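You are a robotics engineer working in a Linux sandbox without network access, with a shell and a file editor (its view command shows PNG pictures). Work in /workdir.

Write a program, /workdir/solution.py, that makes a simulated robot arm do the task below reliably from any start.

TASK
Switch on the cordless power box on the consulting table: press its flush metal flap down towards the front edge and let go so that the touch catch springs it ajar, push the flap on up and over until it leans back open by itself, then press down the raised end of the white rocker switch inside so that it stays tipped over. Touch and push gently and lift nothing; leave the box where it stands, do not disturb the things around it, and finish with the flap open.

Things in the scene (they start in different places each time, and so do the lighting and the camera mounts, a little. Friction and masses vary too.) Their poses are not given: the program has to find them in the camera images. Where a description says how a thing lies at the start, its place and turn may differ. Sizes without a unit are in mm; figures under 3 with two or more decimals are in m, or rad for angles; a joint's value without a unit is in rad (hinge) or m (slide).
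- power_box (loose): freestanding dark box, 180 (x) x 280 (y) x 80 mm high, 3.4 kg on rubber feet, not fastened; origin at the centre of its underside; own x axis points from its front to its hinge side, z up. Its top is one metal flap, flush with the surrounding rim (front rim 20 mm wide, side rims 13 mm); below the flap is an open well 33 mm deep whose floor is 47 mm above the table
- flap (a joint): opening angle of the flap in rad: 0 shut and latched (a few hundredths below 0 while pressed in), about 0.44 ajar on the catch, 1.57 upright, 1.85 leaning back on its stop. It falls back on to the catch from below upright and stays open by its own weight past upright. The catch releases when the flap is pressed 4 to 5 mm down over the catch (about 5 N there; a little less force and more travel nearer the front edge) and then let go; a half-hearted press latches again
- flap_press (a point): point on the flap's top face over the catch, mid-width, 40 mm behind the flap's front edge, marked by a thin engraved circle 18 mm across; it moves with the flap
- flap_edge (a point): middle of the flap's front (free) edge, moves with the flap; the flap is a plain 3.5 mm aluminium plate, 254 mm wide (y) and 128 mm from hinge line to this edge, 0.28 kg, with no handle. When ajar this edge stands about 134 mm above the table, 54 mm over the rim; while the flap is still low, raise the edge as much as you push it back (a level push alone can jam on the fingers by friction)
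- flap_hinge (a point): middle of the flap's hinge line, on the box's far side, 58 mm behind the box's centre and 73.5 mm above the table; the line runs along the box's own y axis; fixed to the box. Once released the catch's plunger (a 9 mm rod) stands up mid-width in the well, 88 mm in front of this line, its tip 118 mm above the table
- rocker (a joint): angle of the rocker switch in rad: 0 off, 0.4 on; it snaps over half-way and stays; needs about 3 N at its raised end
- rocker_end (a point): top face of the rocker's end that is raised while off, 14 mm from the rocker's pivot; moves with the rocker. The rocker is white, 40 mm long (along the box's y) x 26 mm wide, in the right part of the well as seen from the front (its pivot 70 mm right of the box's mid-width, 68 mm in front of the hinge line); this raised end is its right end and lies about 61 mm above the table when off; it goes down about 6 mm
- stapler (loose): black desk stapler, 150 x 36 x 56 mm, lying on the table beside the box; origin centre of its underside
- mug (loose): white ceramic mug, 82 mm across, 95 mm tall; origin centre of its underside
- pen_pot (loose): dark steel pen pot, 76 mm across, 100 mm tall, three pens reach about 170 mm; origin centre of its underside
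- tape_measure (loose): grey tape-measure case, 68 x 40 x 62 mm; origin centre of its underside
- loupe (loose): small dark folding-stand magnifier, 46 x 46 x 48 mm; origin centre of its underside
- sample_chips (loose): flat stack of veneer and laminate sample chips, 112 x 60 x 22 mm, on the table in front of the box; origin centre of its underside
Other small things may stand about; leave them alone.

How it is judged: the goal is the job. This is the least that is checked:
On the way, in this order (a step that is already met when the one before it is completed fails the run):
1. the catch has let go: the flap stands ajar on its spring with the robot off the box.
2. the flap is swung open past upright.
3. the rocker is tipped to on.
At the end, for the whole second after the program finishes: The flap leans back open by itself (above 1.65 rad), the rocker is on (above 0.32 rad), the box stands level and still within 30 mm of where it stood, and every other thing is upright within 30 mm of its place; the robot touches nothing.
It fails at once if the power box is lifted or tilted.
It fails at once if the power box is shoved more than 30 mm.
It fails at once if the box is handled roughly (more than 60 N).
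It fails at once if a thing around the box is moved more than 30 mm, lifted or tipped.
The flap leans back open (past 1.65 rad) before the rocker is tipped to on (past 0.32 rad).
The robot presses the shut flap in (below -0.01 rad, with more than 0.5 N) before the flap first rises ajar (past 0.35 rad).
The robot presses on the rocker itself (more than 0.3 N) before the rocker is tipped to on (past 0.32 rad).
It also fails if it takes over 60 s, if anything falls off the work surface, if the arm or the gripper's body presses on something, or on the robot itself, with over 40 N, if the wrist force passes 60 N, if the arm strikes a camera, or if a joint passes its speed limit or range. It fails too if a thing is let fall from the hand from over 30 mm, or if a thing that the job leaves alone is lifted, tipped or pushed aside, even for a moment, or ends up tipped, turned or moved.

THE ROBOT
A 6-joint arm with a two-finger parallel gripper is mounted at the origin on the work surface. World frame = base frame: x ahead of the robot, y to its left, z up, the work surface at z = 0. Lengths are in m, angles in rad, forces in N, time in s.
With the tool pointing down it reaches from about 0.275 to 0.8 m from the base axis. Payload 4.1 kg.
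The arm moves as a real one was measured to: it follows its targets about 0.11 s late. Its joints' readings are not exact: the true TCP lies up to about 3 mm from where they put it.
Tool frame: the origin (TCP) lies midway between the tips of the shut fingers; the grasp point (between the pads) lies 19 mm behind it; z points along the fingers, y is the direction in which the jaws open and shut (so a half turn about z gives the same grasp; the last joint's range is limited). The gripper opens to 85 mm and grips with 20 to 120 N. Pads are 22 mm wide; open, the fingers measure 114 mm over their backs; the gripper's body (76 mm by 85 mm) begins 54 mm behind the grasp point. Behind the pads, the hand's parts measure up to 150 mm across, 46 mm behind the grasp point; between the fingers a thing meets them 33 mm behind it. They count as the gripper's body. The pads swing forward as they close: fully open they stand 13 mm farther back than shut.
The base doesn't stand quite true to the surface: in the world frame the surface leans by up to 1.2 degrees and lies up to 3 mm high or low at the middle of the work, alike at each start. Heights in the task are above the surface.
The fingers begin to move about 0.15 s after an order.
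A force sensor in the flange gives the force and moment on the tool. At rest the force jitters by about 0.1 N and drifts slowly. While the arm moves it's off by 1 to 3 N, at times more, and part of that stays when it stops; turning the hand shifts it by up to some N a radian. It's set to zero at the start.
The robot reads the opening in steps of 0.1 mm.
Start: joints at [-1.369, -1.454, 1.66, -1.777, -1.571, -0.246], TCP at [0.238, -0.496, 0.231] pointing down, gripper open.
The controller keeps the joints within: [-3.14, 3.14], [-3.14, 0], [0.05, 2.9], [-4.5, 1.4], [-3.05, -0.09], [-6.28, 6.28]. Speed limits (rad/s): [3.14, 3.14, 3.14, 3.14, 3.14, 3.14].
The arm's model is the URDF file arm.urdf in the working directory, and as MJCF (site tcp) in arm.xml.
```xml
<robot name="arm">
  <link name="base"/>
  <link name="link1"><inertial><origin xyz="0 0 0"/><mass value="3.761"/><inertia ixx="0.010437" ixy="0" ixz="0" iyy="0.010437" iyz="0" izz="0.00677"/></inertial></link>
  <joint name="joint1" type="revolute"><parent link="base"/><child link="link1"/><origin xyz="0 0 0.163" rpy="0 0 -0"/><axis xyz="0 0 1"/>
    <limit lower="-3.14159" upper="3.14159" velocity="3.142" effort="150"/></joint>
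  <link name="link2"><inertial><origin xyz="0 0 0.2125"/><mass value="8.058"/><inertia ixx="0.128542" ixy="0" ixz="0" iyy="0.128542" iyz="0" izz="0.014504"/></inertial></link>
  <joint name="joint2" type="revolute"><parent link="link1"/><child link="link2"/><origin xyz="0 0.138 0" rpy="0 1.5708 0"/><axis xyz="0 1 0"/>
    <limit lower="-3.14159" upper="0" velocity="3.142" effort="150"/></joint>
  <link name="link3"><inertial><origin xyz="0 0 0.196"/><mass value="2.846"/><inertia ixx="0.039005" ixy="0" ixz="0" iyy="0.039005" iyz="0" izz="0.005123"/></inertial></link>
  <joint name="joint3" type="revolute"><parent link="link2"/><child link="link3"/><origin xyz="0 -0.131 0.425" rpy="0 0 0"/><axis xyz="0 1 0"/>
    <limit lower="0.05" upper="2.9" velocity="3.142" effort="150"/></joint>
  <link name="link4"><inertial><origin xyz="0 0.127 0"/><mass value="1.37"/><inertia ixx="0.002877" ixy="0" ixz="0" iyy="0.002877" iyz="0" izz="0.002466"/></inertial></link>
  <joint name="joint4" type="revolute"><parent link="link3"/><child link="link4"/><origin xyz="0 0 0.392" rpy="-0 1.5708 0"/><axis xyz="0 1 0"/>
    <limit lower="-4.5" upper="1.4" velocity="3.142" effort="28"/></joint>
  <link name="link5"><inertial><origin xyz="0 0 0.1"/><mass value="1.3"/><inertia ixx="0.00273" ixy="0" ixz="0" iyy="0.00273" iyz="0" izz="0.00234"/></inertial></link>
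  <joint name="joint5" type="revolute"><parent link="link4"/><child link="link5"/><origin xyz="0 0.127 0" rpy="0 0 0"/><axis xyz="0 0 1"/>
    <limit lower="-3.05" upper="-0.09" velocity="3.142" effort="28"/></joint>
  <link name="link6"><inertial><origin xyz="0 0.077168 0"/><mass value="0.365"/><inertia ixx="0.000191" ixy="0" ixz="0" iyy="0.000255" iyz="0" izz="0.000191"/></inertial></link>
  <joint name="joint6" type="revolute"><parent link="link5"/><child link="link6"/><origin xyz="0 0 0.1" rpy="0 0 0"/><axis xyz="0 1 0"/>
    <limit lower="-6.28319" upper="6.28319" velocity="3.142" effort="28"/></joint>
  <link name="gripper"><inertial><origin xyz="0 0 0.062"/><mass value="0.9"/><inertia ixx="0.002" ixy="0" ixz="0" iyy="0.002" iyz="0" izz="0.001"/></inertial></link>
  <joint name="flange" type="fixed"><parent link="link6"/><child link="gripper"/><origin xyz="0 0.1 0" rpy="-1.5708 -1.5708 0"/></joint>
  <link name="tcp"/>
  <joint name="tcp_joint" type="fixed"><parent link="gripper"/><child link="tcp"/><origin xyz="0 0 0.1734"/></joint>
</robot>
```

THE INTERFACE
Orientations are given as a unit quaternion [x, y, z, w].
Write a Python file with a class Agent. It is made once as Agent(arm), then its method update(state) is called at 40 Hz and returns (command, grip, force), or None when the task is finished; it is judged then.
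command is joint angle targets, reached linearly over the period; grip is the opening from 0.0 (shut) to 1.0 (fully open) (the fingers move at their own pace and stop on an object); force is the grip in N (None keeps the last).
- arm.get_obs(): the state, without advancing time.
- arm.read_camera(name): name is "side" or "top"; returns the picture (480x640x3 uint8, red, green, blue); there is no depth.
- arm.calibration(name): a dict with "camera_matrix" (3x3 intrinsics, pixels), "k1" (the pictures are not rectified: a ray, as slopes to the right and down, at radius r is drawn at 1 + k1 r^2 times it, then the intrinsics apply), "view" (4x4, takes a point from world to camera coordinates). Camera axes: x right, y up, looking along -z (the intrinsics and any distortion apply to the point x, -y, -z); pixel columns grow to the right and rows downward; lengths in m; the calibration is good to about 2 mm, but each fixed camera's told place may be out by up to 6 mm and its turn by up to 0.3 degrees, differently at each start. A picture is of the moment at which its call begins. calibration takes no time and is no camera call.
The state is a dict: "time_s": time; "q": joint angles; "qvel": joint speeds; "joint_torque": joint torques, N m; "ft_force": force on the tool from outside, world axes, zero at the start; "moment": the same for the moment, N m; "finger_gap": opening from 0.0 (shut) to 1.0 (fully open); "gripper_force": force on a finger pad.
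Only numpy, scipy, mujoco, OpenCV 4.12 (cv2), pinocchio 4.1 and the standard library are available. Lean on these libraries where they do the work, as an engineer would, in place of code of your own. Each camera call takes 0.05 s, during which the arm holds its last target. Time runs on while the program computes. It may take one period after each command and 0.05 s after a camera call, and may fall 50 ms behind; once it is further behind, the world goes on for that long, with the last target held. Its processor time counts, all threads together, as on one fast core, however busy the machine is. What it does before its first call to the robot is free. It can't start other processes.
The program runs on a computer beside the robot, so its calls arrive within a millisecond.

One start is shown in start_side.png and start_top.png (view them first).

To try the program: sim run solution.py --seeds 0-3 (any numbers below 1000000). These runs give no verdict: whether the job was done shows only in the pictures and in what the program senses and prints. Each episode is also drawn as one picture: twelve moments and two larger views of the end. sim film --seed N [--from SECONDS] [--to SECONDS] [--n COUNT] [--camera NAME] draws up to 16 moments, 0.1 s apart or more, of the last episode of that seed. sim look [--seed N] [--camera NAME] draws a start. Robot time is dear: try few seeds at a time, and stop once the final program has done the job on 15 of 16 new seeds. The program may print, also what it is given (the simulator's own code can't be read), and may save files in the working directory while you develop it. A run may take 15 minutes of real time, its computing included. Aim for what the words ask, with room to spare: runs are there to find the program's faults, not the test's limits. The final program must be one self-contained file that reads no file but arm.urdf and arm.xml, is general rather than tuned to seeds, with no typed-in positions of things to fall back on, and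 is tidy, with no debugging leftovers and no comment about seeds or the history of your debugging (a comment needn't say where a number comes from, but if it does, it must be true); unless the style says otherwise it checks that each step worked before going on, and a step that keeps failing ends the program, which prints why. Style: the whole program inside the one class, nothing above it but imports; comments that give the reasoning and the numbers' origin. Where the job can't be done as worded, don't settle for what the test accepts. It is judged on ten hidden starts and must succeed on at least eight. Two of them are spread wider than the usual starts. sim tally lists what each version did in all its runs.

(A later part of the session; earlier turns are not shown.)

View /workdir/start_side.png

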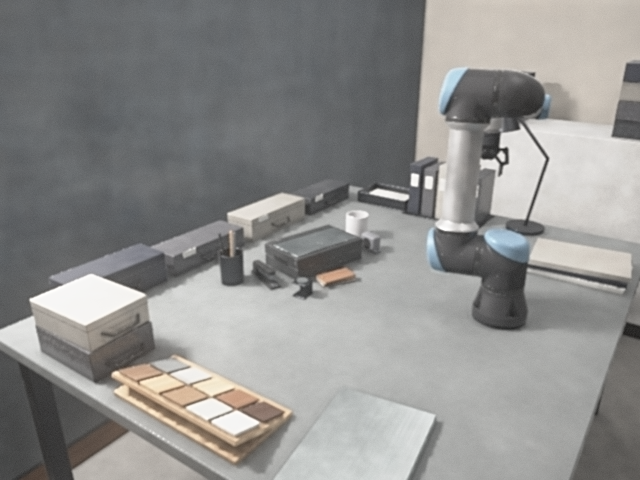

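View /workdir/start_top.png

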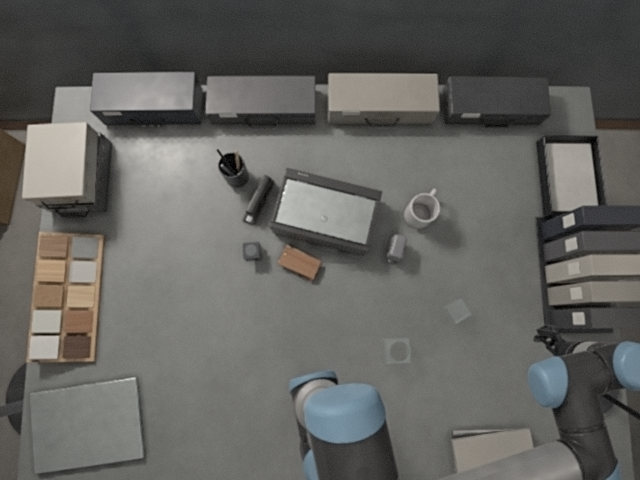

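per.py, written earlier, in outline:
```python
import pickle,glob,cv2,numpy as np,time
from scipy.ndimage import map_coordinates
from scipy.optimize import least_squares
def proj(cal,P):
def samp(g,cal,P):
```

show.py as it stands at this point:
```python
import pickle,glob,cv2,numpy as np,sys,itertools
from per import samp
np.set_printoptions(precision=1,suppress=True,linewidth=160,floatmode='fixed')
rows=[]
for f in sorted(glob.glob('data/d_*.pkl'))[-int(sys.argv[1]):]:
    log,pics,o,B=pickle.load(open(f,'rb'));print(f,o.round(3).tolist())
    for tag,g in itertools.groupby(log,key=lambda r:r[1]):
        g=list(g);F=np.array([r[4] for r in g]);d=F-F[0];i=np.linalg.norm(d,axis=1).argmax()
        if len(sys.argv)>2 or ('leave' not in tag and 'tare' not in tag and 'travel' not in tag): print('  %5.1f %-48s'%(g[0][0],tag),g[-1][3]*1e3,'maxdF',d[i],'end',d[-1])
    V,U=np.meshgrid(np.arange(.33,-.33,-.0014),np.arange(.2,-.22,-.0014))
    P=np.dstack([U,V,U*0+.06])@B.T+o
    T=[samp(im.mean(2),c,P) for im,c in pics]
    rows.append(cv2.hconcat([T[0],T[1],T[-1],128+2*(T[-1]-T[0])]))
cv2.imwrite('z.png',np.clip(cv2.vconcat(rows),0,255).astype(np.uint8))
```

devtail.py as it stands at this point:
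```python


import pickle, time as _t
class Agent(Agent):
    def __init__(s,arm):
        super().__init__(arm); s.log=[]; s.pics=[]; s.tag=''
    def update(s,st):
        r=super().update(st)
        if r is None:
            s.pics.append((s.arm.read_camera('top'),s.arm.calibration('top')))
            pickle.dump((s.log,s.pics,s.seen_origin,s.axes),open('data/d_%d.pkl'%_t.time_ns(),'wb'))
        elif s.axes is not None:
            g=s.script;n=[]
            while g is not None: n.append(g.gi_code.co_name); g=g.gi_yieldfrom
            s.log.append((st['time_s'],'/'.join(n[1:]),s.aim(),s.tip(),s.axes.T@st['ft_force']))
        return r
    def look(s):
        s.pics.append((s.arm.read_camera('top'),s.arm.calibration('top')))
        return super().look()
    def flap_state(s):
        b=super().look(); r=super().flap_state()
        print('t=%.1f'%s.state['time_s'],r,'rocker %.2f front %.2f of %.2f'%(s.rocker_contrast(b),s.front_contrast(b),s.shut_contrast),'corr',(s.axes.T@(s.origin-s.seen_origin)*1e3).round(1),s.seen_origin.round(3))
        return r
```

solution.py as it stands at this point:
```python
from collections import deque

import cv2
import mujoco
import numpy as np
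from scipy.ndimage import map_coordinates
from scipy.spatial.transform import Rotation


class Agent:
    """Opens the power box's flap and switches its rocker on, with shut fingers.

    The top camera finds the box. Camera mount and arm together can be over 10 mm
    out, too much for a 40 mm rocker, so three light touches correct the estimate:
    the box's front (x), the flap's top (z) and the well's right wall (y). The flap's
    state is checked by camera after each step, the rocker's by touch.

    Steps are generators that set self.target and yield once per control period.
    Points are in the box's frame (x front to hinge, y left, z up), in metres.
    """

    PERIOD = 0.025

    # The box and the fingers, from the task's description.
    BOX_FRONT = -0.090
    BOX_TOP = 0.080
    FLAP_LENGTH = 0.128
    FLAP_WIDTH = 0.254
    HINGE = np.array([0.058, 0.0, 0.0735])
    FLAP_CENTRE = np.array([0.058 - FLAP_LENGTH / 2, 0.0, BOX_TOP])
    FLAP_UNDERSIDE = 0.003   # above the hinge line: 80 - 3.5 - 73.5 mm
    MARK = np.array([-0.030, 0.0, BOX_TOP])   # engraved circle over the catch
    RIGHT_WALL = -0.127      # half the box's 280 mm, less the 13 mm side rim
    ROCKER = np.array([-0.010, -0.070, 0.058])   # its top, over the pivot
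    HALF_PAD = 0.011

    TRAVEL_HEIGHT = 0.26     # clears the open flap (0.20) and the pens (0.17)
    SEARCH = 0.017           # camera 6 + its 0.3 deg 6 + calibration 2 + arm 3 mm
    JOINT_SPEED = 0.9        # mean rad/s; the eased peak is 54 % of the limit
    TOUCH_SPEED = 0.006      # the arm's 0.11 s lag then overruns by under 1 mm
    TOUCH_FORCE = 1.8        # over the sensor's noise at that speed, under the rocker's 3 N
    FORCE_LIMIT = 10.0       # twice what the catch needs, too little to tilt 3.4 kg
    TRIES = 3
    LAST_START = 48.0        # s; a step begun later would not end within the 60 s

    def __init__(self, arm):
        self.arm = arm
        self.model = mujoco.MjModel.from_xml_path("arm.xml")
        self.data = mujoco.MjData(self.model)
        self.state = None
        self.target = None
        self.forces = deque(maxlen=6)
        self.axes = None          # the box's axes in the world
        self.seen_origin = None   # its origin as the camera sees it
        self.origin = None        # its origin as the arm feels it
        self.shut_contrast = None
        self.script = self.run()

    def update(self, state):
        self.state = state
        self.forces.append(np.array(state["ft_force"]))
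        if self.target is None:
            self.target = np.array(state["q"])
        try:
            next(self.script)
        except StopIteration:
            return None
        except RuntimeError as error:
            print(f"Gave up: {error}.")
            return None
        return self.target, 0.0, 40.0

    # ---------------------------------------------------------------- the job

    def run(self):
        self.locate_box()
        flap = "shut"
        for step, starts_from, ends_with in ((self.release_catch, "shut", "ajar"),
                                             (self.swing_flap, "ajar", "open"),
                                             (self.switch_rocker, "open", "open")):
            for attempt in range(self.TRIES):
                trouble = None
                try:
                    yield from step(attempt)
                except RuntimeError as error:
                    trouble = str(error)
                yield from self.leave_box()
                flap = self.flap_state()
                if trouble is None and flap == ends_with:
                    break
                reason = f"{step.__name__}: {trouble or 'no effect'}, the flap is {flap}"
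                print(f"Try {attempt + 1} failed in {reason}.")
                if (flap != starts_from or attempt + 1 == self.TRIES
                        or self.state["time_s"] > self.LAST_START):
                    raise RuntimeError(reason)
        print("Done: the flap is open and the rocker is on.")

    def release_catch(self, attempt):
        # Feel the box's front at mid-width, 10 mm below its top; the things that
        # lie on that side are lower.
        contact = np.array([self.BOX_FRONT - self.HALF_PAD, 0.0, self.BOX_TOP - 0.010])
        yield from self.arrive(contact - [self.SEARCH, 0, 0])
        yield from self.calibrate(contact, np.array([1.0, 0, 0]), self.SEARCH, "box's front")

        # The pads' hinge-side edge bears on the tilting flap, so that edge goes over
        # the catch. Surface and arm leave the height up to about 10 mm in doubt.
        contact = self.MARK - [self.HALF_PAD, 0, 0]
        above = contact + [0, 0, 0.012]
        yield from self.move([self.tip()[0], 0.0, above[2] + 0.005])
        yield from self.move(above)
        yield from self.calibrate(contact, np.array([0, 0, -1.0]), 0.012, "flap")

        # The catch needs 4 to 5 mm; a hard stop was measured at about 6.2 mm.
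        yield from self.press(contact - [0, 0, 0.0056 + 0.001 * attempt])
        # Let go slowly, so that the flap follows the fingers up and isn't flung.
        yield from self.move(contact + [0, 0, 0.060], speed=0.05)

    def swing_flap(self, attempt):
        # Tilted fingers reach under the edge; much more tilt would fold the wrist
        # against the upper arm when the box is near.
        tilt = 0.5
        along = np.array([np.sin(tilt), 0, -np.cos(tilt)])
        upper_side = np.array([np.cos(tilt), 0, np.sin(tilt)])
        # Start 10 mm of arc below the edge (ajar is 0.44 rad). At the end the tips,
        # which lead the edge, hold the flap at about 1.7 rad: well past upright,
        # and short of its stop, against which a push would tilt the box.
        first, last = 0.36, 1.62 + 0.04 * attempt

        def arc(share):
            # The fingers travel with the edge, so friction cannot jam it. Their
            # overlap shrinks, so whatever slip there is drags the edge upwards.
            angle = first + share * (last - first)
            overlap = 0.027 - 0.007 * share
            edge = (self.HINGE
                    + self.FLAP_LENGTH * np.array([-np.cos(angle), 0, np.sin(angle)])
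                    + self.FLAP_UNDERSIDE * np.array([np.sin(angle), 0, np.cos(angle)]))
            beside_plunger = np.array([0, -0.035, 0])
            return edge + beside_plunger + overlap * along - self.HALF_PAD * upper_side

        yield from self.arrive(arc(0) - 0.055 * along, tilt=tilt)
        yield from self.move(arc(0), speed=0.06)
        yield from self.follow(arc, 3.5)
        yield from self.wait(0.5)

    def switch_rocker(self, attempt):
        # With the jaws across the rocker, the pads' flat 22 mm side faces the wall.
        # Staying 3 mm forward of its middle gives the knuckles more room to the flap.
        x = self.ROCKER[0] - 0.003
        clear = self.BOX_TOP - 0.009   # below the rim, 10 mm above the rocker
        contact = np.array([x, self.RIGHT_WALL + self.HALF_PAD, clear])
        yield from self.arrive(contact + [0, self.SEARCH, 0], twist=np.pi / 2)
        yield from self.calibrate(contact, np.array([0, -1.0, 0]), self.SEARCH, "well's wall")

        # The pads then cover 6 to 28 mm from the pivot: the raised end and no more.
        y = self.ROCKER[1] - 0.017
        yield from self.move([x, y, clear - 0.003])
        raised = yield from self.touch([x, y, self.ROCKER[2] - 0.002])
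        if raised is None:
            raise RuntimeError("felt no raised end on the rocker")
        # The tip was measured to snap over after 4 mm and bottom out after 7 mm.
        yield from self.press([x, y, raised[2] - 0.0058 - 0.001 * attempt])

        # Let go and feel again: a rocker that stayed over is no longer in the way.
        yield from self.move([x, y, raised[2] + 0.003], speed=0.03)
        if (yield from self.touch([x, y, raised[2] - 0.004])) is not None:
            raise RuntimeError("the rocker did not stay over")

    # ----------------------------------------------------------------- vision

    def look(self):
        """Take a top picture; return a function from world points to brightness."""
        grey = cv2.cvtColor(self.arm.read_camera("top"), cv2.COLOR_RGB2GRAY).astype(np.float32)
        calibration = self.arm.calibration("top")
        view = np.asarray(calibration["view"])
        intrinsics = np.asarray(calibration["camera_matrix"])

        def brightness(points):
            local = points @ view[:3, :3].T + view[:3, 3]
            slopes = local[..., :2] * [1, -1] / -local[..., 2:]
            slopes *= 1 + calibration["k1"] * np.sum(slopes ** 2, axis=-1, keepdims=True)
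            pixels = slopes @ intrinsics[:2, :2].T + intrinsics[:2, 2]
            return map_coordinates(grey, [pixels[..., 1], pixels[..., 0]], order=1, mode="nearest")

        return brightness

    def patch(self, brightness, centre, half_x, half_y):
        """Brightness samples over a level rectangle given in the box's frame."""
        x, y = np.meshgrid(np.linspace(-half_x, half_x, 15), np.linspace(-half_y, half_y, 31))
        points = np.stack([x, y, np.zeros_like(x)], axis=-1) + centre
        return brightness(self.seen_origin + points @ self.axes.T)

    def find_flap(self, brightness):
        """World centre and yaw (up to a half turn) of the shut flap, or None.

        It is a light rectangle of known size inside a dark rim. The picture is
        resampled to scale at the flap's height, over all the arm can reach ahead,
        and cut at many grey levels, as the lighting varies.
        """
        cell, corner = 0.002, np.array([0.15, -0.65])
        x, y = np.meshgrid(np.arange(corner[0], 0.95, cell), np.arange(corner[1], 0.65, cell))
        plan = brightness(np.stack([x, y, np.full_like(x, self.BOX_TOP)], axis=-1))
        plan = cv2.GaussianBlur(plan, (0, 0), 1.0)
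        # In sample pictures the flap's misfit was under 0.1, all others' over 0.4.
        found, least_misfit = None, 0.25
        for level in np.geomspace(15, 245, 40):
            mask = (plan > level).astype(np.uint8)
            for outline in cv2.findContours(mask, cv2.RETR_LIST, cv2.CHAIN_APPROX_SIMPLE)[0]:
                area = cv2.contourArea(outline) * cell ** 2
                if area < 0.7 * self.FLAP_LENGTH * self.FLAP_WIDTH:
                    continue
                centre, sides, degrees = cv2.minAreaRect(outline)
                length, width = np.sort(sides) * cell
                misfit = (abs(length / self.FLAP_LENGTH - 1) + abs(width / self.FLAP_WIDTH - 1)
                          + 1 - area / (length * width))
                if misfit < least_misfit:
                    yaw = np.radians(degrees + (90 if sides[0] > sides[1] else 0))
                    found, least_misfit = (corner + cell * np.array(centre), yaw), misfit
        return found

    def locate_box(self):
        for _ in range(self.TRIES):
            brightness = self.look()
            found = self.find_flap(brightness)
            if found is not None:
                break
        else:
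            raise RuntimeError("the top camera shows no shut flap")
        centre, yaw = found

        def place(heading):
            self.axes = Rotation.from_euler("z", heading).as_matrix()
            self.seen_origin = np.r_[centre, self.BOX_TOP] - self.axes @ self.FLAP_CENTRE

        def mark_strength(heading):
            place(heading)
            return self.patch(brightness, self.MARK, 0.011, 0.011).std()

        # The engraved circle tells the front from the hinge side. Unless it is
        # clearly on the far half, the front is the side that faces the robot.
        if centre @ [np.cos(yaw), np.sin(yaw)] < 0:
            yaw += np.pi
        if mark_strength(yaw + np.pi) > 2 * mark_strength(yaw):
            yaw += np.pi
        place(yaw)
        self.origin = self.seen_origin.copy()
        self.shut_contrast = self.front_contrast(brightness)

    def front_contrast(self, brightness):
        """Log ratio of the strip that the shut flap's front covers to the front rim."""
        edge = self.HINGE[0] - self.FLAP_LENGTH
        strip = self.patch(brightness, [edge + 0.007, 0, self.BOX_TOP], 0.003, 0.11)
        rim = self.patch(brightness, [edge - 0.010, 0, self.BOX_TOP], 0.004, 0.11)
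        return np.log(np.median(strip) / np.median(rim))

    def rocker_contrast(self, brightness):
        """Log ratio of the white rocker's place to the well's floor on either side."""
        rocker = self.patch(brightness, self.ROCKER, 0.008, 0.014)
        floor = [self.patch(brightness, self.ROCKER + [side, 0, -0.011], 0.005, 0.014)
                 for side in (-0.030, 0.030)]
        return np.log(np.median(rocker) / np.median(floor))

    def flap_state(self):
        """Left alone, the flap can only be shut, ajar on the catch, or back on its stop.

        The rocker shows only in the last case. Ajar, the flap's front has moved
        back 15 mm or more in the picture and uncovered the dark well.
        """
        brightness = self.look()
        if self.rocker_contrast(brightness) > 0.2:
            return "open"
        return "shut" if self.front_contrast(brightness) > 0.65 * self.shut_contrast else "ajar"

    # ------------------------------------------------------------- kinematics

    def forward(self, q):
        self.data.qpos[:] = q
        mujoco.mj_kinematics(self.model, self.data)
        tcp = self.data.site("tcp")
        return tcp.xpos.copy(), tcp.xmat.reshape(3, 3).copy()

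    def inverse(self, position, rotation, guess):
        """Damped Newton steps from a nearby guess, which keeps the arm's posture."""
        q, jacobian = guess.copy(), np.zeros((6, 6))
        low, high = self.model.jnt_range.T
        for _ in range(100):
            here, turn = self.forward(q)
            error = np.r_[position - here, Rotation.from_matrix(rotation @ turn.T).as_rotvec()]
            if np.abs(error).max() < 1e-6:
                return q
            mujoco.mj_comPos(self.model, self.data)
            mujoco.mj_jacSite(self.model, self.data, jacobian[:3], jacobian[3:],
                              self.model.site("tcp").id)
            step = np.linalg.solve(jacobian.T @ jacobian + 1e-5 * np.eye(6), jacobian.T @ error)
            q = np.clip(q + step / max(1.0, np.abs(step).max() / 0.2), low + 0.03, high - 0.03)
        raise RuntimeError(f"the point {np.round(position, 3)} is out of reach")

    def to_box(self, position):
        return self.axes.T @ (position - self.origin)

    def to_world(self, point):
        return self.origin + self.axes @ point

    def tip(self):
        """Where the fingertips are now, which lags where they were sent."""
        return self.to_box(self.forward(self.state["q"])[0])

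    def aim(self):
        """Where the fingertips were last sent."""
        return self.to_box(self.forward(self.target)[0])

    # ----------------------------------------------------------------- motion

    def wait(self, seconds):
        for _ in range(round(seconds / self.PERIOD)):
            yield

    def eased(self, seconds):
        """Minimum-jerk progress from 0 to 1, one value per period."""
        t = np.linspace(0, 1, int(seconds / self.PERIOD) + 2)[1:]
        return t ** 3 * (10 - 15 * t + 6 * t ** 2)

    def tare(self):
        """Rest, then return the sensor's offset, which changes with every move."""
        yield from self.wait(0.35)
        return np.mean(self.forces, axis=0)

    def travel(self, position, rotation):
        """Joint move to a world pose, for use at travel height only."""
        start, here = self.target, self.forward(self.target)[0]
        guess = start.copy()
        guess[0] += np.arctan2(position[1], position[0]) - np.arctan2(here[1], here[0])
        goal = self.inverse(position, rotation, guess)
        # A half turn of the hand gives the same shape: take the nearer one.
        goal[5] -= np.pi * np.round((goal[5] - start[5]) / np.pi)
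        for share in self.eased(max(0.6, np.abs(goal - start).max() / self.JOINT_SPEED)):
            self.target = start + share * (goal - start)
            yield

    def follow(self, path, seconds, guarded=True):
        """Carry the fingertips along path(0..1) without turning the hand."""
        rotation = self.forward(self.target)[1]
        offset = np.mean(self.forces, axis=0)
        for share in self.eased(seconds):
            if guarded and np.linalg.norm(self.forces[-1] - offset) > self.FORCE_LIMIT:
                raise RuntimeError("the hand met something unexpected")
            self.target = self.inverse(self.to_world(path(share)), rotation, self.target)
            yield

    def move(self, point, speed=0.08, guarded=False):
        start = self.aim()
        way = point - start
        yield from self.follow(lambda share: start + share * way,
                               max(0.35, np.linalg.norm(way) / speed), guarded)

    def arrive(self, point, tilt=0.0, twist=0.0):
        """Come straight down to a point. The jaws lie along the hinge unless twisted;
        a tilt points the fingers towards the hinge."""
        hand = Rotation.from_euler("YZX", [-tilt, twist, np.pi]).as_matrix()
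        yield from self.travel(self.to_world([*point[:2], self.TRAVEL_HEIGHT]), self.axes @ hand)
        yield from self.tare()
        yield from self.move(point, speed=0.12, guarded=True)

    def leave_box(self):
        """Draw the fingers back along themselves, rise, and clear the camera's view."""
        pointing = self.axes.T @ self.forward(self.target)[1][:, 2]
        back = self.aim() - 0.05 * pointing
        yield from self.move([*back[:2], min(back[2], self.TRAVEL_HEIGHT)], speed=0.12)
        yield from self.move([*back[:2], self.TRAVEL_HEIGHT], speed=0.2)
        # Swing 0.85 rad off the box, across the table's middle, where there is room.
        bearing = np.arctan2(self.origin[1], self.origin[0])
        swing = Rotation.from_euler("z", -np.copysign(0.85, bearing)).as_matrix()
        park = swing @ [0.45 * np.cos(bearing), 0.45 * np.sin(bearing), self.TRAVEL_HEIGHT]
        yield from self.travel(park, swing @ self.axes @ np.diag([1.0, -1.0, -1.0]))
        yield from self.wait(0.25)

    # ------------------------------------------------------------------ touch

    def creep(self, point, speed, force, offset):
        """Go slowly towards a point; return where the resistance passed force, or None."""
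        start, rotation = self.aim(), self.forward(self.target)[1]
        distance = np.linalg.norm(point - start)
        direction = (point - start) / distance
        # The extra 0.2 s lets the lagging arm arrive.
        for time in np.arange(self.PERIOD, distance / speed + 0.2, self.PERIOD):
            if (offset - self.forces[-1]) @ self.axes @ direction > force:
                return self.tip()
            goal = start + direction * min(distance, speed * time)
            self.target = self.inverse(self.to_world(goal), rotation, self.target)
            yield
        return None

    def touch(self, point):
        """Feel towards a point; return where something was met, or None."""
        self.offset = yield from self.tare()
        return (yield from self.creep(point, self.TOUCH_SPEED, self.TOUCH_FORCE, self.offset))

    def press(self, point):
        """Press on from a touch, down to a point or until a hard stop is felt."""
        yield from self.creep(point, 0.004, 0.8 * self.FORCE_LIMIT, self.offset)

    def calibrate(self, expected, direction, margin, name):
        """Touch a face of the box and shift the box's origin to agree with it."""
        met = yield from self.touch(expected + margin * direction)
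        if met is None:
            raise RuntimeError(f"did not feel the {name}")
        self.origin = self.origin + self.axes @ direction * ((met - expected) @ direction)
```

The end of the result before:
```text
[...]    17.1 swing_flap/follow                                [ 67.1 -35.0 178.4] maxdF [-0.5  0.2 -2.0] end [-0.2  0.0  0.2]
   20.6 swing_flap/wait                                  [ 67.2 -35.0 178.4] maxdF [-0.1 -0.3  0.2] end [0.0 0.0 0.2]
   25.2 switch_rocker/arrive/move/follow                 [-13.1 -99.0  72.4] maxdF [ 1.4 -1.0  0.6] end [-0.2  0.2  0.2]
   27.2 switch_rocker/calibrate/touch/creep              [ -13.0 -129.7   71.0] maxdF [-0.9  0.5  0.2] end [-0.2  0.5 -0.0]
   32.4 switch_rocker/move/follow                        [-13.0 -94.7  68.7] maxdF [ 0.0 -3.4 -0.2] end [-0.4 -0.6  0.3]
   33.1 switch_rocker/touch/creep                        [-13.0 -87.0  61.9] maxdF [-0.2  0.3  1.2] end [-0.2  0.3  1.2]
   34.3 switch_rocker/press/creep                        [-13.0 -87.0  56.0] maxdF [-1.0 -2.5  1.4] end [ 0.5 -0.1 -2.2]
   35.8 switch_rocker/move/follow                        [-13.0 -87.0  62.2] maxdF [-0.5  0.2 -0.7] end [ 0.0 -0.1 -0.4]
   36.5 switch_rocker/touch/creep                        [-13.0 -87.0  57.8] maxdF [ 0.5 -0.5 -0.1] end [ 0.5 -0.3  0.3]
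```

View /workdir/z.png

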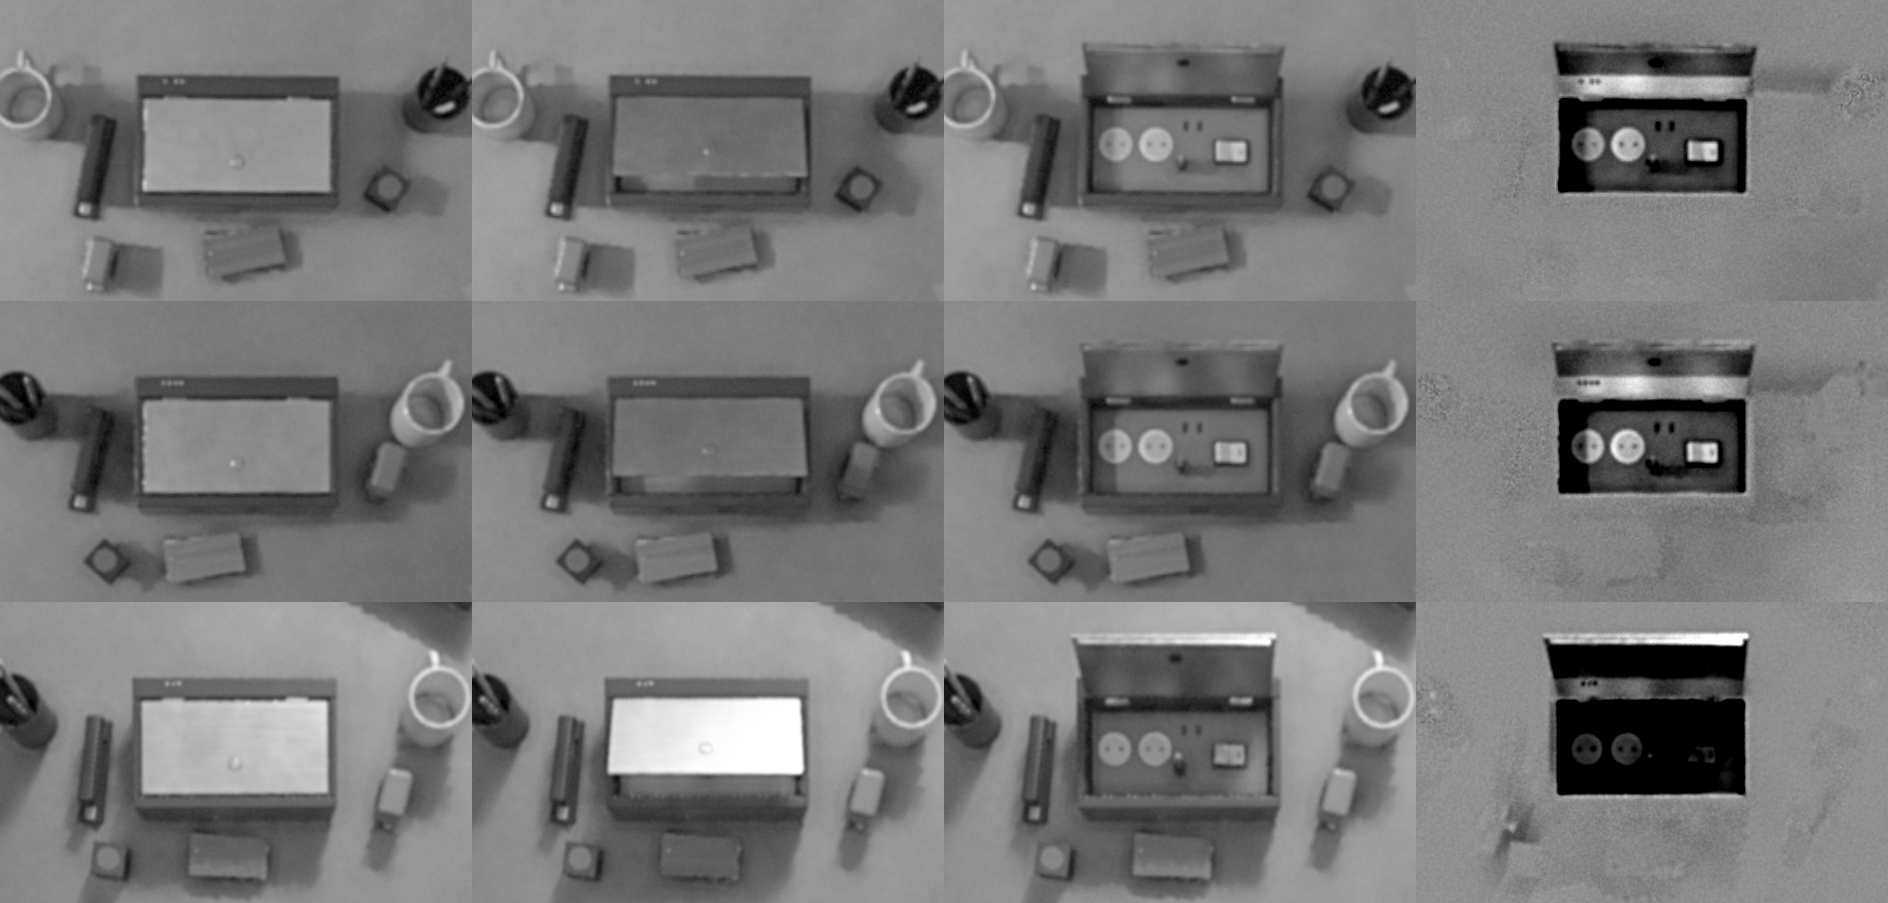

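```bash
cd /workdir; cat > t3.py <<'E'
import pickle,glob,numpy as np
from per import samp
np.set_printoptions(precision=1,suppress=True,linewidth=220,floatmode='fixed')
for f in sorted(glob.glob('data/d_*.pkl')):
    log,pics,o,B=pickle.load(open(f,'rb'))
    L=[r for r in log if r[1].startswith('switch_rocker/touch') or r[1].startswith('switch_rocker/press')]
    F=np.array([r[4][2] for r in L]);z=np.array([r[3][2] for r in L])*1e3
    i=np.argmax(z<62.5);print((F-F[8:14].mean())[i:i+66])
    V,U=np.meshgrid(np.linspace(-.11,.11,31),np.linspace(-.085,-.02,27))
    P=np.dstack([U,V,U*0+.08])@B.T+o
    pr=[np.log(np.median(samp(im.mean(2),c,P),1)) for im,c in pics[:2]]
    print(np.exp(pr).astype(int),'%.3f'%np.std(pr[1]-pr[0]))
E
python3 t3.py
```

View /workdir/pics/film_16_1.png

```text
[ 0.0  0.3 -0.2 -0.0 -0.2  0.1  0.0  0.1  0.3  1.2  2.6  3.8  4.5  4.8  3.3  2.7  2.3  2.4  2.5  2.7  2.9  2.8  3.2  3.4  3.6  3.6  4.0  2.1  1.4  1.3  1.2  1.3  1.5  1.9  1.8  2.0  2.2  2.3  1.2  0.5  0.4  0.4  0.6
  0.7  0.9  0.9 -0.0 -0.2  0.0 -0.2  0.1 -0.1 -0.1 -0.2 -0.1 -0.1 -0.1 -0.1 -0.0 -0.2 -0.4  0.0  0.1  0.3  0.0 -0.2]
[[ 77  78  76  68  53  66 115 148 160 158 157 155 153 154 153 153 153 153 153 152 153 153 153 153 153 153 151]
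 [ 80  81  80  77  71  59  69  83  89  89  90  91  90  94 107 118 120 117 115 115 114 114 113 113 113 113 112]] 0.228
[-0.2  0.2  0.0 -0.1  0.1  0.1 -0.0  0.0 -0.0  0.3  0.1  0.7  2.3  2.9  3.3  3.8  4.1  4.3  4.4  4.9  5.0  3.7  2.1  1.5  1.2  1.3  1.3  1.3  1.4  1.7  1.8  2.0  2.3  2.3  2.4  2.9  3.1  3.3  3.5  0.9  0.2 -0.0  0.2
  0.1  0.2  0.4  0.7  0.7  0.7  1.0  1.1  1.5  1.2  0.2  0.2  0.2  0.3  0.0  0.1 -0.0  0.4  0.3  0.3  0.3  0.4  0.4]
[[ 71  71  68  60  51  73 116 139 143 142 141 140 139 140 140 140 140 140 140 140 141 140 141 140 140 139 140]
 [ 70  70  70  67  61  59  68  78  80  80  81  83  85  84  90 107 117 120 118 116 115 116 115 115 114 114 114]] 0.218
[-0.2 -0.1  0.0  0.1  1.1  2.2  3.2  3.7  4.2  4.4  3.3  2.4  2.3  2.3  2.3  2.4  2.7  3.0  3.1  3.6  3.4  3.4  3.6  2.2  1.4  1.1  1.2  1.3  1.4  1.6  1.8  1.9  2.2  2.2  1.3  0.4  0.2  0.4  0.6  0.6  0.8  1.0  0.2
  0.1 -0.0  0.1  0.1  0.2  0.0  0.0  0.1  0.3  0.2  0.2  0.2  0.0  0.2  0.1  0.0 -0.1 -0.1  0.3  0.1 -0.0 -0.3 -0.0]
[[101 102  98  86  92 137 177 190 189 188 187 186 186 187 186 185 186 187 187 187 188 189 190 190 190 191 189]
 [ 70  70  74  80  88  97 103 107 109 110 110 113 114 109 103 119 181 238 253 254 253 252 251 251 251 250 246]] 0.360
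```

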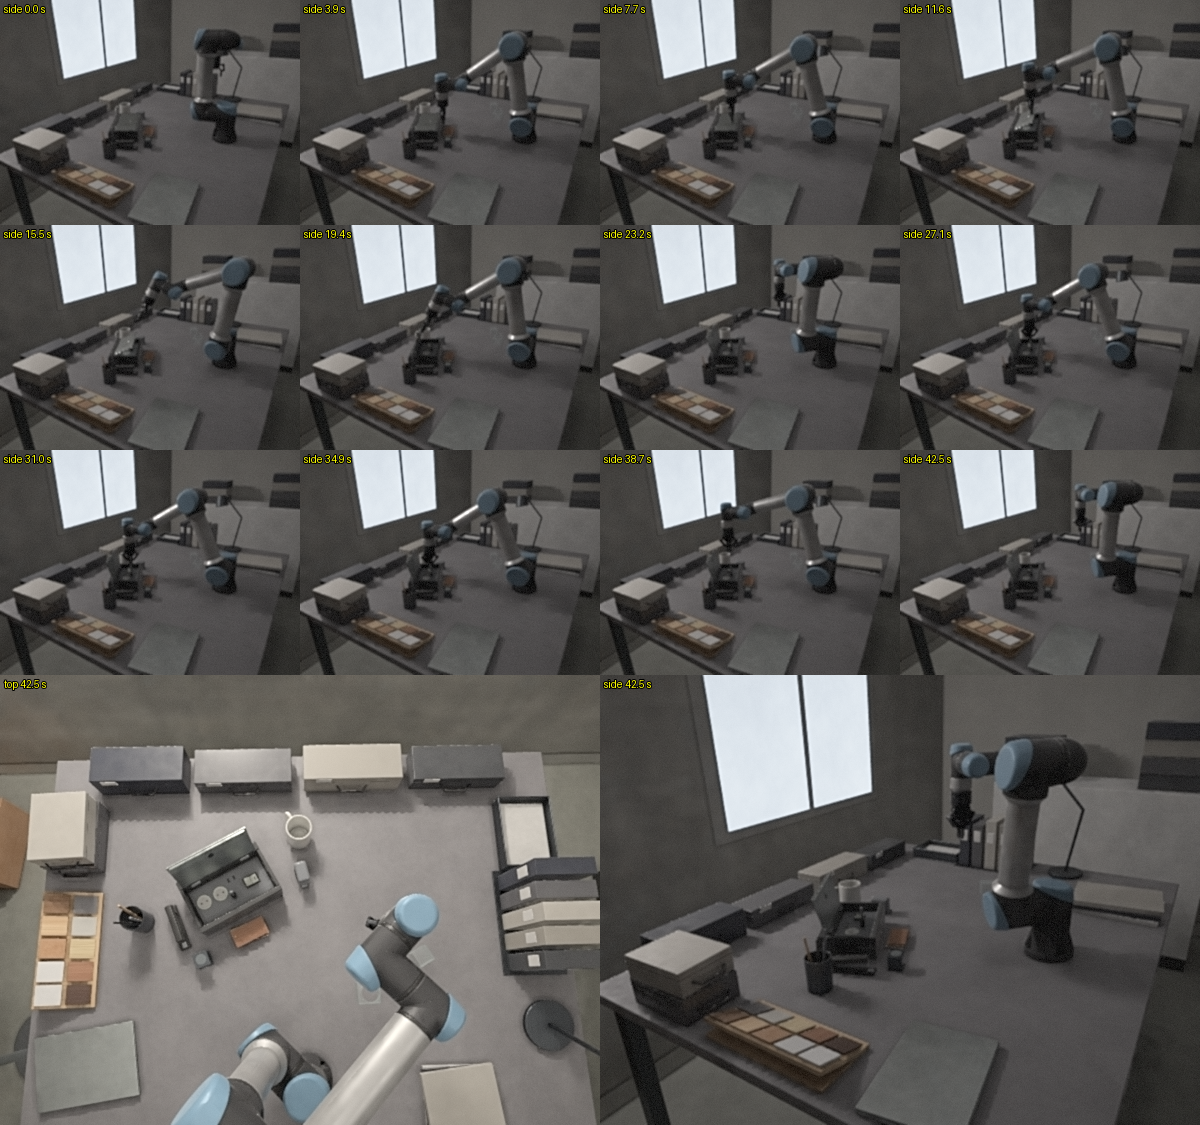

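```bash
cd /workdir; python3 - <<'E'
s=open('solution.py').read()
def rep(a,b):
    global s
    assert s.count(a)==1,a
    s=s.replace(a,b)
def between(a,b,new):
    global s
    i=s.index(a);j=s.index(b,i) if b else len(s)
    s=s[:i]+new+s[j:]
rep("from collections import deque","from collections import Counter, deque")
between("    SEARCH = ","    def __init__",'''    SEARCH = 0.022           # camera place 6, turn 6, calibration 2, arm 3, spare 5 mm
    JOINT_SPEED = 0.9        # mean rad/s; the eased peak is 54 % of the limit
    FORCE_LIMIT = 10.0       # twice what the catch needs, too little to tilt 3.4 kg
    TRIES = 3
    LAST_START = 45.0        # s; the rocker's step, begun later, would overrun the 60 s

''')
rep('''        self.axes = None          # the box's''','''        self.offset = np.zeros(3)   # the force sensor's reading when last at rest
        self.axes = None          # the box's''')
rep("        self.axes = None          #","        self.axes = None            #")
rep("        self.seen_origin = None   #","        self.seen_origin = None     #")
rep("        self.origin = None        #","        self.origin = None          #")
rep("        self.shut_contrast = None\n","        self.shut_profile = None\n")
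between("    def run(self):","    def swing_flap",'''    def run(self):
        """Do the step that the flap's state calls for, then look at what came of it."""
        self.locate_box()
        steps = {"shut": self.release_catch, "ajar": self.swing_flap, "open": self.switch_rocker}
        aims = {"shut": "ajar", "ajar": "open", "open": "open"}
        tries = Counter()
        flap = "shut"
        while True:
            before, trouble = flap, None
            try:
                yield from steps[before](tries[before])
            except RuntimeError as error:
                trouble = str(error)
            tries[before] += 1
            yield from self.leave_box()
            flap = self.flap_state()
            if trouble or flap != aims[before]:
                print(f"{steps[before].__name__} failed: {trouble or 'the flap is ' + flap}.")
            elif before == "open":
                print("Done: the flap is open and the rocker is on.")
                return
            if tries[flap] == self.TRIES:
                raise RuntimeError(f"{steps[flap].__name__} was tried {self.TRIES} times")
            if self.state["time_s"] > self.LAST_START:
                raise RuntimeError(f"no time left for {steps[flap].__name__}")

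    def release_catch(self, attempt):
        # Feel the box's front at mid-width, 10 mm below its top; the things that
        # lie on that side are lower.
        front = np.array([self.BOX_FRONT - self.HALF_PAD, 0.0, self.BOX_TOP - 0.010])
        yield from self.feel_wall(front, np.array([1.0, 0, 0]), "box's front")

        # The pads' hinge-side edge bears on the tilting flap, so that edge goes over
        # the catch. Surface and arm leave the height up to about 10 mm in doubt.
        spot = self.MARK - [self.HALF_PAD, 0, 0]
        yield from self.move([self.aim()[0], 0.0, self.BOX_TOP + 0.018])
        yield from self.move(spot + [0, 0, 0.013], guarded=True)
        met = yield from self.touch(spot - [0, 0, 0.013])
        if met is None:
            raise RuntimeError("did not feel the flap")
        self.origin[2] += met[2] - spot[2]

        # The catch needs 4 to 5 mm; a hard stop was measured at about 6.2 mm.
        yield from self.press(spot - [0, 0, 0.0056 + 0.001 * attempt])
        # Let go slowly, so that the flap follows the fingers up and isn't flung.
        yield from self.move(spot + [0, 0, 0.060], speed=0.05)

''')
rep("yield from self.move(arc(0), speed=0.06)","yield from self.move(arc(0), speed=0.06, guarded=True)")
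rep("yield from self.follow(arc, 3.5)","yield from self.follow(arc, 3.5, guarded=True)")
rep("def follow(self, path, seconds, guarded=True):","def follow(self, path, seconds, guarded):")
between("        contact = np.array([x, self.RIGHT","        # The pads then",'''        wall = np.array([x, self.RIGHT_WALL + self.HALF_PAD, clear])
        yield from self.feel_wall(wall, np.array([0, -1.0, 0]), "well's wall", twist=np.pi / 2)

''')
rep("self.shut_contrast = self.front_contrast(brightness)","self.shut_profile = self.front_profile(brightness)")
between("    def front_contrast","    def rocker_contrast",'''    def front_profile(self, brightness):
        """Log brightness from the front rim to 50 mm behind the shut flap's edge."""
        strip = self.patch(brightness, [-0.052, 0, self.BOX_TOP], 0.032, 0.11)
        return np.log(np.median(strip, axis=0))

''')
between("        The rocker shows only","    # ------------------------------------------------------------- kinematics",'''        The rocker shows only in the last case. Ajar, the flap's front has moved back
        in the picture and uncovered the well, which changes the profile's shape; a
        shadow only shifts its level. The limits are about half of what was measured.
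        """
        brightness = self.look()
        if self.rocker_contrast(brightness) > 0.2:
            return "open"
        change = np.std(self.front_profile(brightness) - self.shut_profile)
        return "ajar" if change > 0.1 else "shut"

''')
rep('''        """Rest, then return the sensor's offset, which changes with every move."""
        yield from self.wait(0.35)
        return np.mean(self.forces, axis=0)''','''        """Rest, then note the force sensor's offset, which changes with every move."""
        yield from self.wait(0.35)
        self.offset = np.mean(self.forces, axis=0)''')
rep('''        offset = np.mean(self.forces, axis=0)
        for share in self.eased(seconds):
            if guarded and np.linalg.norm(self.forces[-1] - offset) > self.FORCE_LIMIT:''','''        for share in self.eased(seconds):
            if guarded and np.linalg.norm(self.force()) > self.FORCE_LIMIT:''')
rep('''    # ----------------------------------------------------------------- motion
''','''    def force(self):
        """Force on the hand in the box's axes, averaged over two readings."""
        return self.axes.T @ ((self.forces[-1] + self.forces[-2]) / 2 - self.offset)

    # ----------------------------------------------------------------- motion
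''')
between("    def creep",None,'''    def creep(self, point, speed, force):
        """Go slowly towards a point; return where the resistance passed force, or None."""
        start, rotation = self.aim(), self.forward(self.target)[1]
        distance = np.linalg.norm(point - start)
        direction = (point - start) / distance
        # The extra 0.2 s lets the lagging arm arrive.
        for time in np.arange(self.PERIOD, distance / speed + 0.2, self.PERIOD):
            if -self.force() @ direction > force:
                return self.tip()
            goal = start + direction * min(distance, speed * time)
            self.target = self.inverse(self.to_world(goal), rotation, self.target)
            yield
        return None

    def touch(self, point, speed=0.006, force=1.5):
        """Feel towards a point; return where something was met, or None.

        At 6 mm/s the arm's 0.11 s lag overruns by under 1 mm, and the sensor was
        seen to stray by up to 1 N; 1.5 N is above that and half the rocker's 3 N.
        """
        yield from self.tare()
        return (yield from self.creep(point, speed, force))

    def press(self, point):
        """Press on from a touch, down to a point or until a hard stop is felt."""
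        yield from self.creep(point, 0.004, 0.8 * self.FORCE_LIMIT)

    def feel_wall(self, expected, direction, name, twist=0.0):
        """Touch an upright face, shift the box's origin to agree, and back off."""
        yield from self.arrive(expected - self.SEARCH * direction, twist=twist)
        # The hand gives more sideways than downwards, so this touch may be quicker.
        met = yield from self.touch(expected + self.SEARCH * direction, speed=0.009, force=2.0)
        if met is None:
            raise RuntimeError(f"did not feel the {name}")
        self.origin += self.axes @ direction * ((met - expected) @ direction)
        yield from self.move(expected - 0.006 * direction)
''')
open('solution.py','w').write(s)
d=open('devtail.py').read()
d=d.replace("'rocker %.2f front %.2f of %.2f'%(s.rocker_contrast(b),s.front_contrast(b),s.shut_contrast)","'rocker %.2f change %.3f'%(s.rocker_contrast(b),np.std(s.front_profile(b)-s.shut_profile))")
open('devtail.py','w').write(d)
E
cat > faultA.py <<'E'

class Agent(Agent):
    n=0
    def press(s,p):
        s.n+=1
        yield from super().press(np.array(p)+[0,0,.003*(s.n==1)])
E
cat > faultB.py <<'E'

class Agent(Agent):
    n=0
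    def press(s,p):
        s.n+=1
        yield from super().press(np.array(p)+[0,0,.0043*(s.n==2)])
    def feel_wall(s,e,d,name,twist=0.):
        yield from super().feel_wall(e,d,name,twist)
        if twist and s.n==2:
            yield from s.move([e[0],-.10,.14]); yield from s.move([e[0],.10,.14],.2); yield from s.move([e[0],.10,e[2]])
            m=yield from s.touch([e[0],.13,e[2]],.009,2.); print('left wall',m)
            yield from s.move([e[0],.10,e[2]]);yield from s.move([e[0],.10,.14]); yield from s.move([e[0],-.1,.14],.2); yield from s.move([e[0],-.1,e[2]])
E
cat solution.py devtail.py faultA.py > dev.py; sim run dev.py --seeds 7; cat solution.py devtail.py faultB.py > dev.py; sim run dev.py --seeds 10; python3 show.py 2
```

View /workdir/z.png

```text
seed 7: ran (57.13 s, 0.12 s of it while the program computed)
  peaks (forces smoothed over 0.04 s; joint_speed as a share of its limit): {'wrist_N': 13.71, 'joint_speed': 0.53}
  printed:
    t=14.4 shut rocker -0.02 change 0.005 corr [0.5 0.  3.5] [0.485 0.1   0.   ]
    release_catch failed: the flap is shut.
    t=30.0 ajar rocker 0.00 change 0.487 corr [0.6 0.  3.5] [0.485 0.1   0.   ]
    t=39.8 open rocker 0.56 change 0.398 corr [0.6 0.  3.5] [0.485 0.1   0.   ]
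    t=55.6 open rocker 0.47 change 0.404 corr [ 0.6 -2.6  3.5] [0.485 0.1   0.   ]
    Done: the flap is open and the rocker is on.
seed 7 drawn, picture: /workdir/pics/film_17_7.png
1 run
seed 10: stopped at 60.00 s: out of time (60.0 s, 0.1 s of it while the program computed)
  peaks (forces smoothed over 0.04 s; joint_speed as a share of its limit): {'wrist_N': 14.16, 'joint_speed': 0.52}
  printed:
    t=15.2 ajar rocker -0.03 change 0.234 corr [ 1.   0.  -1.5] [ 0.498 -0.193  0.   ]
    t=24.7 open rocker 0.60 change 0.220 corr [ 1.   0.  -1.5] [ 0.498 -0.193  0.   ]
    t=38.9 open rocker 0.59 change 0.219 corr [ 1.  -3.9 -1.5] [ 0.498 -0.193  0.   ]
    switch_rocker failed: the rocker did not stay over.
    left wall [-0.01299261  0.12010785  0.07099628]
seed 10 drawn, picture: /workdir/pics/film_18_10.png
1 run
data/d_1799219780781394553.pkl [0.577, 0.239, 0.0]
    2.3 release_catch/arrive/move/follow                 [-118.1    0.0   71.4] maxdF [0.1 0.6 1.8] end [-0.1  0.1 -0.1]
    4.3 release_catch/calibrate/touch/creep              [-106.2    0.0   70.0] maxdF [-0.5  0.6 -0.4] end [-0.5  0.6 -0.4]
    6.4 release_catch/move/follow                        [-44.2  -0.0  92.2] maxdF [-4.7  0.2  4.1] end [ 2.6 -0.5 -0.2]
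    7.8 release_catch/calibrate/touch/creep              [-41.0   0.0  85.5] maxdF [-0.8  0.0  1.6] end [-0.8  0.0  1.6]
    9.1 release_catch/press/creep                        [-41.1   0.0  74.6] maxdF [-2.7  0.7  3.1] end [-2.3  0.6  2.7]
   10.5 release_catch/move/follow                        [-40.9  -0.0 139.2] maxdF [ 4.9 -0.9 -5.6] end [ 3.8 -0.9 -5.7]
   15.2 swing_flap/arrive/move/follow                    [-83.9 -35.0 143.7] maxdF [ 0.8  1.2 -1.0] end [-0.4  0.4 -1.0]
   16.2 swing_flap/move/follow                           [-58.4 -35.0  93.9] maxdF [-0.2 -0.5  1.4] end [-0.2 -0.4  0.5]
   17.1 swing_flap/follow                                [ 67.1 -35.0 178.4] maxdF [-0.5  0.2 -2.0] end [-0.2  0.0  0.2]
   20.6 swing_flap/wait                                  [ 67.2 -35.0 178.4] maxdF [-0.1 -0.3  0.2] end [0.0 0.0 0.2]
   25.2 switch_rocker/arrive/move/follow                 [-13.1 -99.0  72.4] maxdF [ 1.4 -1.0  0.6] end [-0.2  0.2  0.2]
   27.2 switch_rocker/calibrate/touch/creep              [ -13.0 -129.7   71.0] maxdF [-0.9  0.5  0.2] end [-0.2  0.5 -0.0]
   32.4 switch_rocker/move/follow                        [-13.0 -94.7  68.7] maxdF [ 0.0 -3.4 -0.2] end [-0.4 -0.6  0.3]
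   33.1 switch_rocker/touch/creep                        [-13.0 -87.0  61.9] maxdF [-0.2  0.3  1.2] end [-0.2  0.3  1.2]
   34.3 switch_rocker/press/creep                        [-13.0 -87.0  56.0] maxdF [-1.0 -2.5  1.4] end [ 0.5 -0.1 -2.2]
   35.8 switch_rocker/move/follow                        [-13.0 -87.0  62.2] maxdF [-0.5  0.2 -0.7] end [ 0.0 -0.1 -0.4]
   36.5 switch_rocker/touch/creep                        [-13.0 -87.0  57.8] maxdF [ 0.5 -0.5 -0.1] end [ 0.5 -0.3  0.3]
data/d_1799219915433032319.pkl [0.485, 0.1, 0.0]
    2.2 release_catch/feel_wall/arrive/move/follow       [-123.0   -0.1   71.4] maxdF [0.3 0.5 1.7] end [-0.1 -0.4 -0.6]
    4.2 release_catch/feel_wall/touch/creep              [-100.5    0.0   70.0] maxdF [0.4 0.5 0.9] end [-0.6 -0.3  0.7]
    6.8 release_catch/feel_wall/move/follow              [-104.9   -0.0   70.0] maxdF [-5.9 -1.6  5.5] end [ 5.3  1.1 -4.0]
    7.1 release_catch/move/follow                        [-43.7  -0.0  93.2] maxdF [ 0.4  1.0 -1.5] end [ 0.5 -0.2 -0.4]
    8.7 release_catch/touch/creep                        [-41.0   0.0  83.6] maxdF [-0.9 -0.3  1.6] end [-0.9 -0.3  1.6]
   10.4 release_catch/press/press/creep                  [-41.1   0.1  77.5] maxdF [-2.1  0.3  2.4] end [-1.9  0.5  2.1]
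   11.1 release_catch/move/follow                        [-40.9   0.0 139.2] maxdF [ 2.8 -0.2 -4.9] end [ 2.7  0.2 -3.9]
   16.1 release_catch/feel_wall/arrive/move/follow       [-123.0   -0.1   71.4] maxdF [0.7 1.3 1.0] end [ 0.1  0.1 -0.5]
   18.1 release_catch/feel_wall/touch/creep              [-101.0   -0.0   70.0] maxdF [-2.6 -0.5  1.3] end [-2.6 -0.5  1.3]
   20.6 release_catch/feel_wall/move/follow              [-104.9   -0.0   70.0] maxdF [ 6.4  1.0 -3.9] end [ 6.0  0.8 -3.9]
   21.0 release_catch/move/follow                        [-43.7  -0.0  93.2] maxdF [ 1.4 -1.0  0.5] end [ 0.4 -0.1  0.3]
   22.6 release_catch/touch/creep                        [-41.0   0.0  80.2] maxdF [-0.6 -0.1  1.8] end [-0.6 -0.1  1.8]
   24.9 release_catch/press/press/creep                  [-41.2   0.1  73.6] maxdF [-3.5 -0.2  3.9] end [-3.1 -0.3  3.7]
   26.5 release_catch/move/follow                        [-41.0   0.0 139.2] maxdF [ 6.9  0.4 -4.8] end [ 4.5  0.3 -4.9]
   31.8 swing_flap/arrive/move/follow                    [-83.9 -35.1 143.7] maxdF [-0.8  1.0 -1.6] end [-0.0  0.2 -0.6]
   32.8 swing_flap/move/follow                           [-58.4 -35.1  93.9] maxdF [-1.6 -0.4  0.7] end [-1.0 -0.2 -0.3]
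   33.7 swing_flap/follow                                [ 67.1 -35.0 178.4] maxdF [-0.7 -0.8 -2.1] end [ 0.2  0.1 -0.1]
   37.2 swing_flap/wait                                  [ 67.2 -35.0 178.4] maxdF [-0.3  0.1  0.1] end [-0.1 -0.1  0.2]
   41.9 switch_rocker/feel_wall/arrive/move/follow       [-13.1 -94.0  72.5] maxdF [1.5 1.4 0.3] end [ 0.3  0.3 -0.7]
   43.8 switch_rocker/feel_wall/touch/creep              [ -13.0 -118.5   71.0] maxdF [ 0.8  1.6 -0.5] end [ 0.8  1.6 -0.5]
   46.6 switch_rocker/feel_wall/move/follow              [ -13.0 -112.1   71.0] maxdF [-1.0 -4.7  0.8] end [-0.9 -4.6  0.9]
   47.0 switch_rocker/move/follow                        [-12.9 -93.8  68.9] maxdF [0.1 0.9 2.1] end [0.1 0.9 2.1]
   47.7 switch_rocker/touch/creep                        [-13.0 -87.0  60.5] maxdF [-0.2 -0.1  1.5] end [-0.2 -0.1  1.5]
   49.0 switch_rocker/press/press/creep                  [-13.0 -87.0  54.7] maxdF [-0.4 -3.2  0.9] end [ 0.7  0.4 -2.2]
   50.5 switch_rocker/move/follow                        [-13.0 -87.0  60.8] maxdF [-0.8  0.2 -0.8] end [-0.7 -0.0  0.2]
   51.2 switch_rocker/touch/creep                        [-13.0 -87.0  56.5] maxdF [-0.3 -0.7  0.8] end [-0.0 -0.2  0.3]
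```

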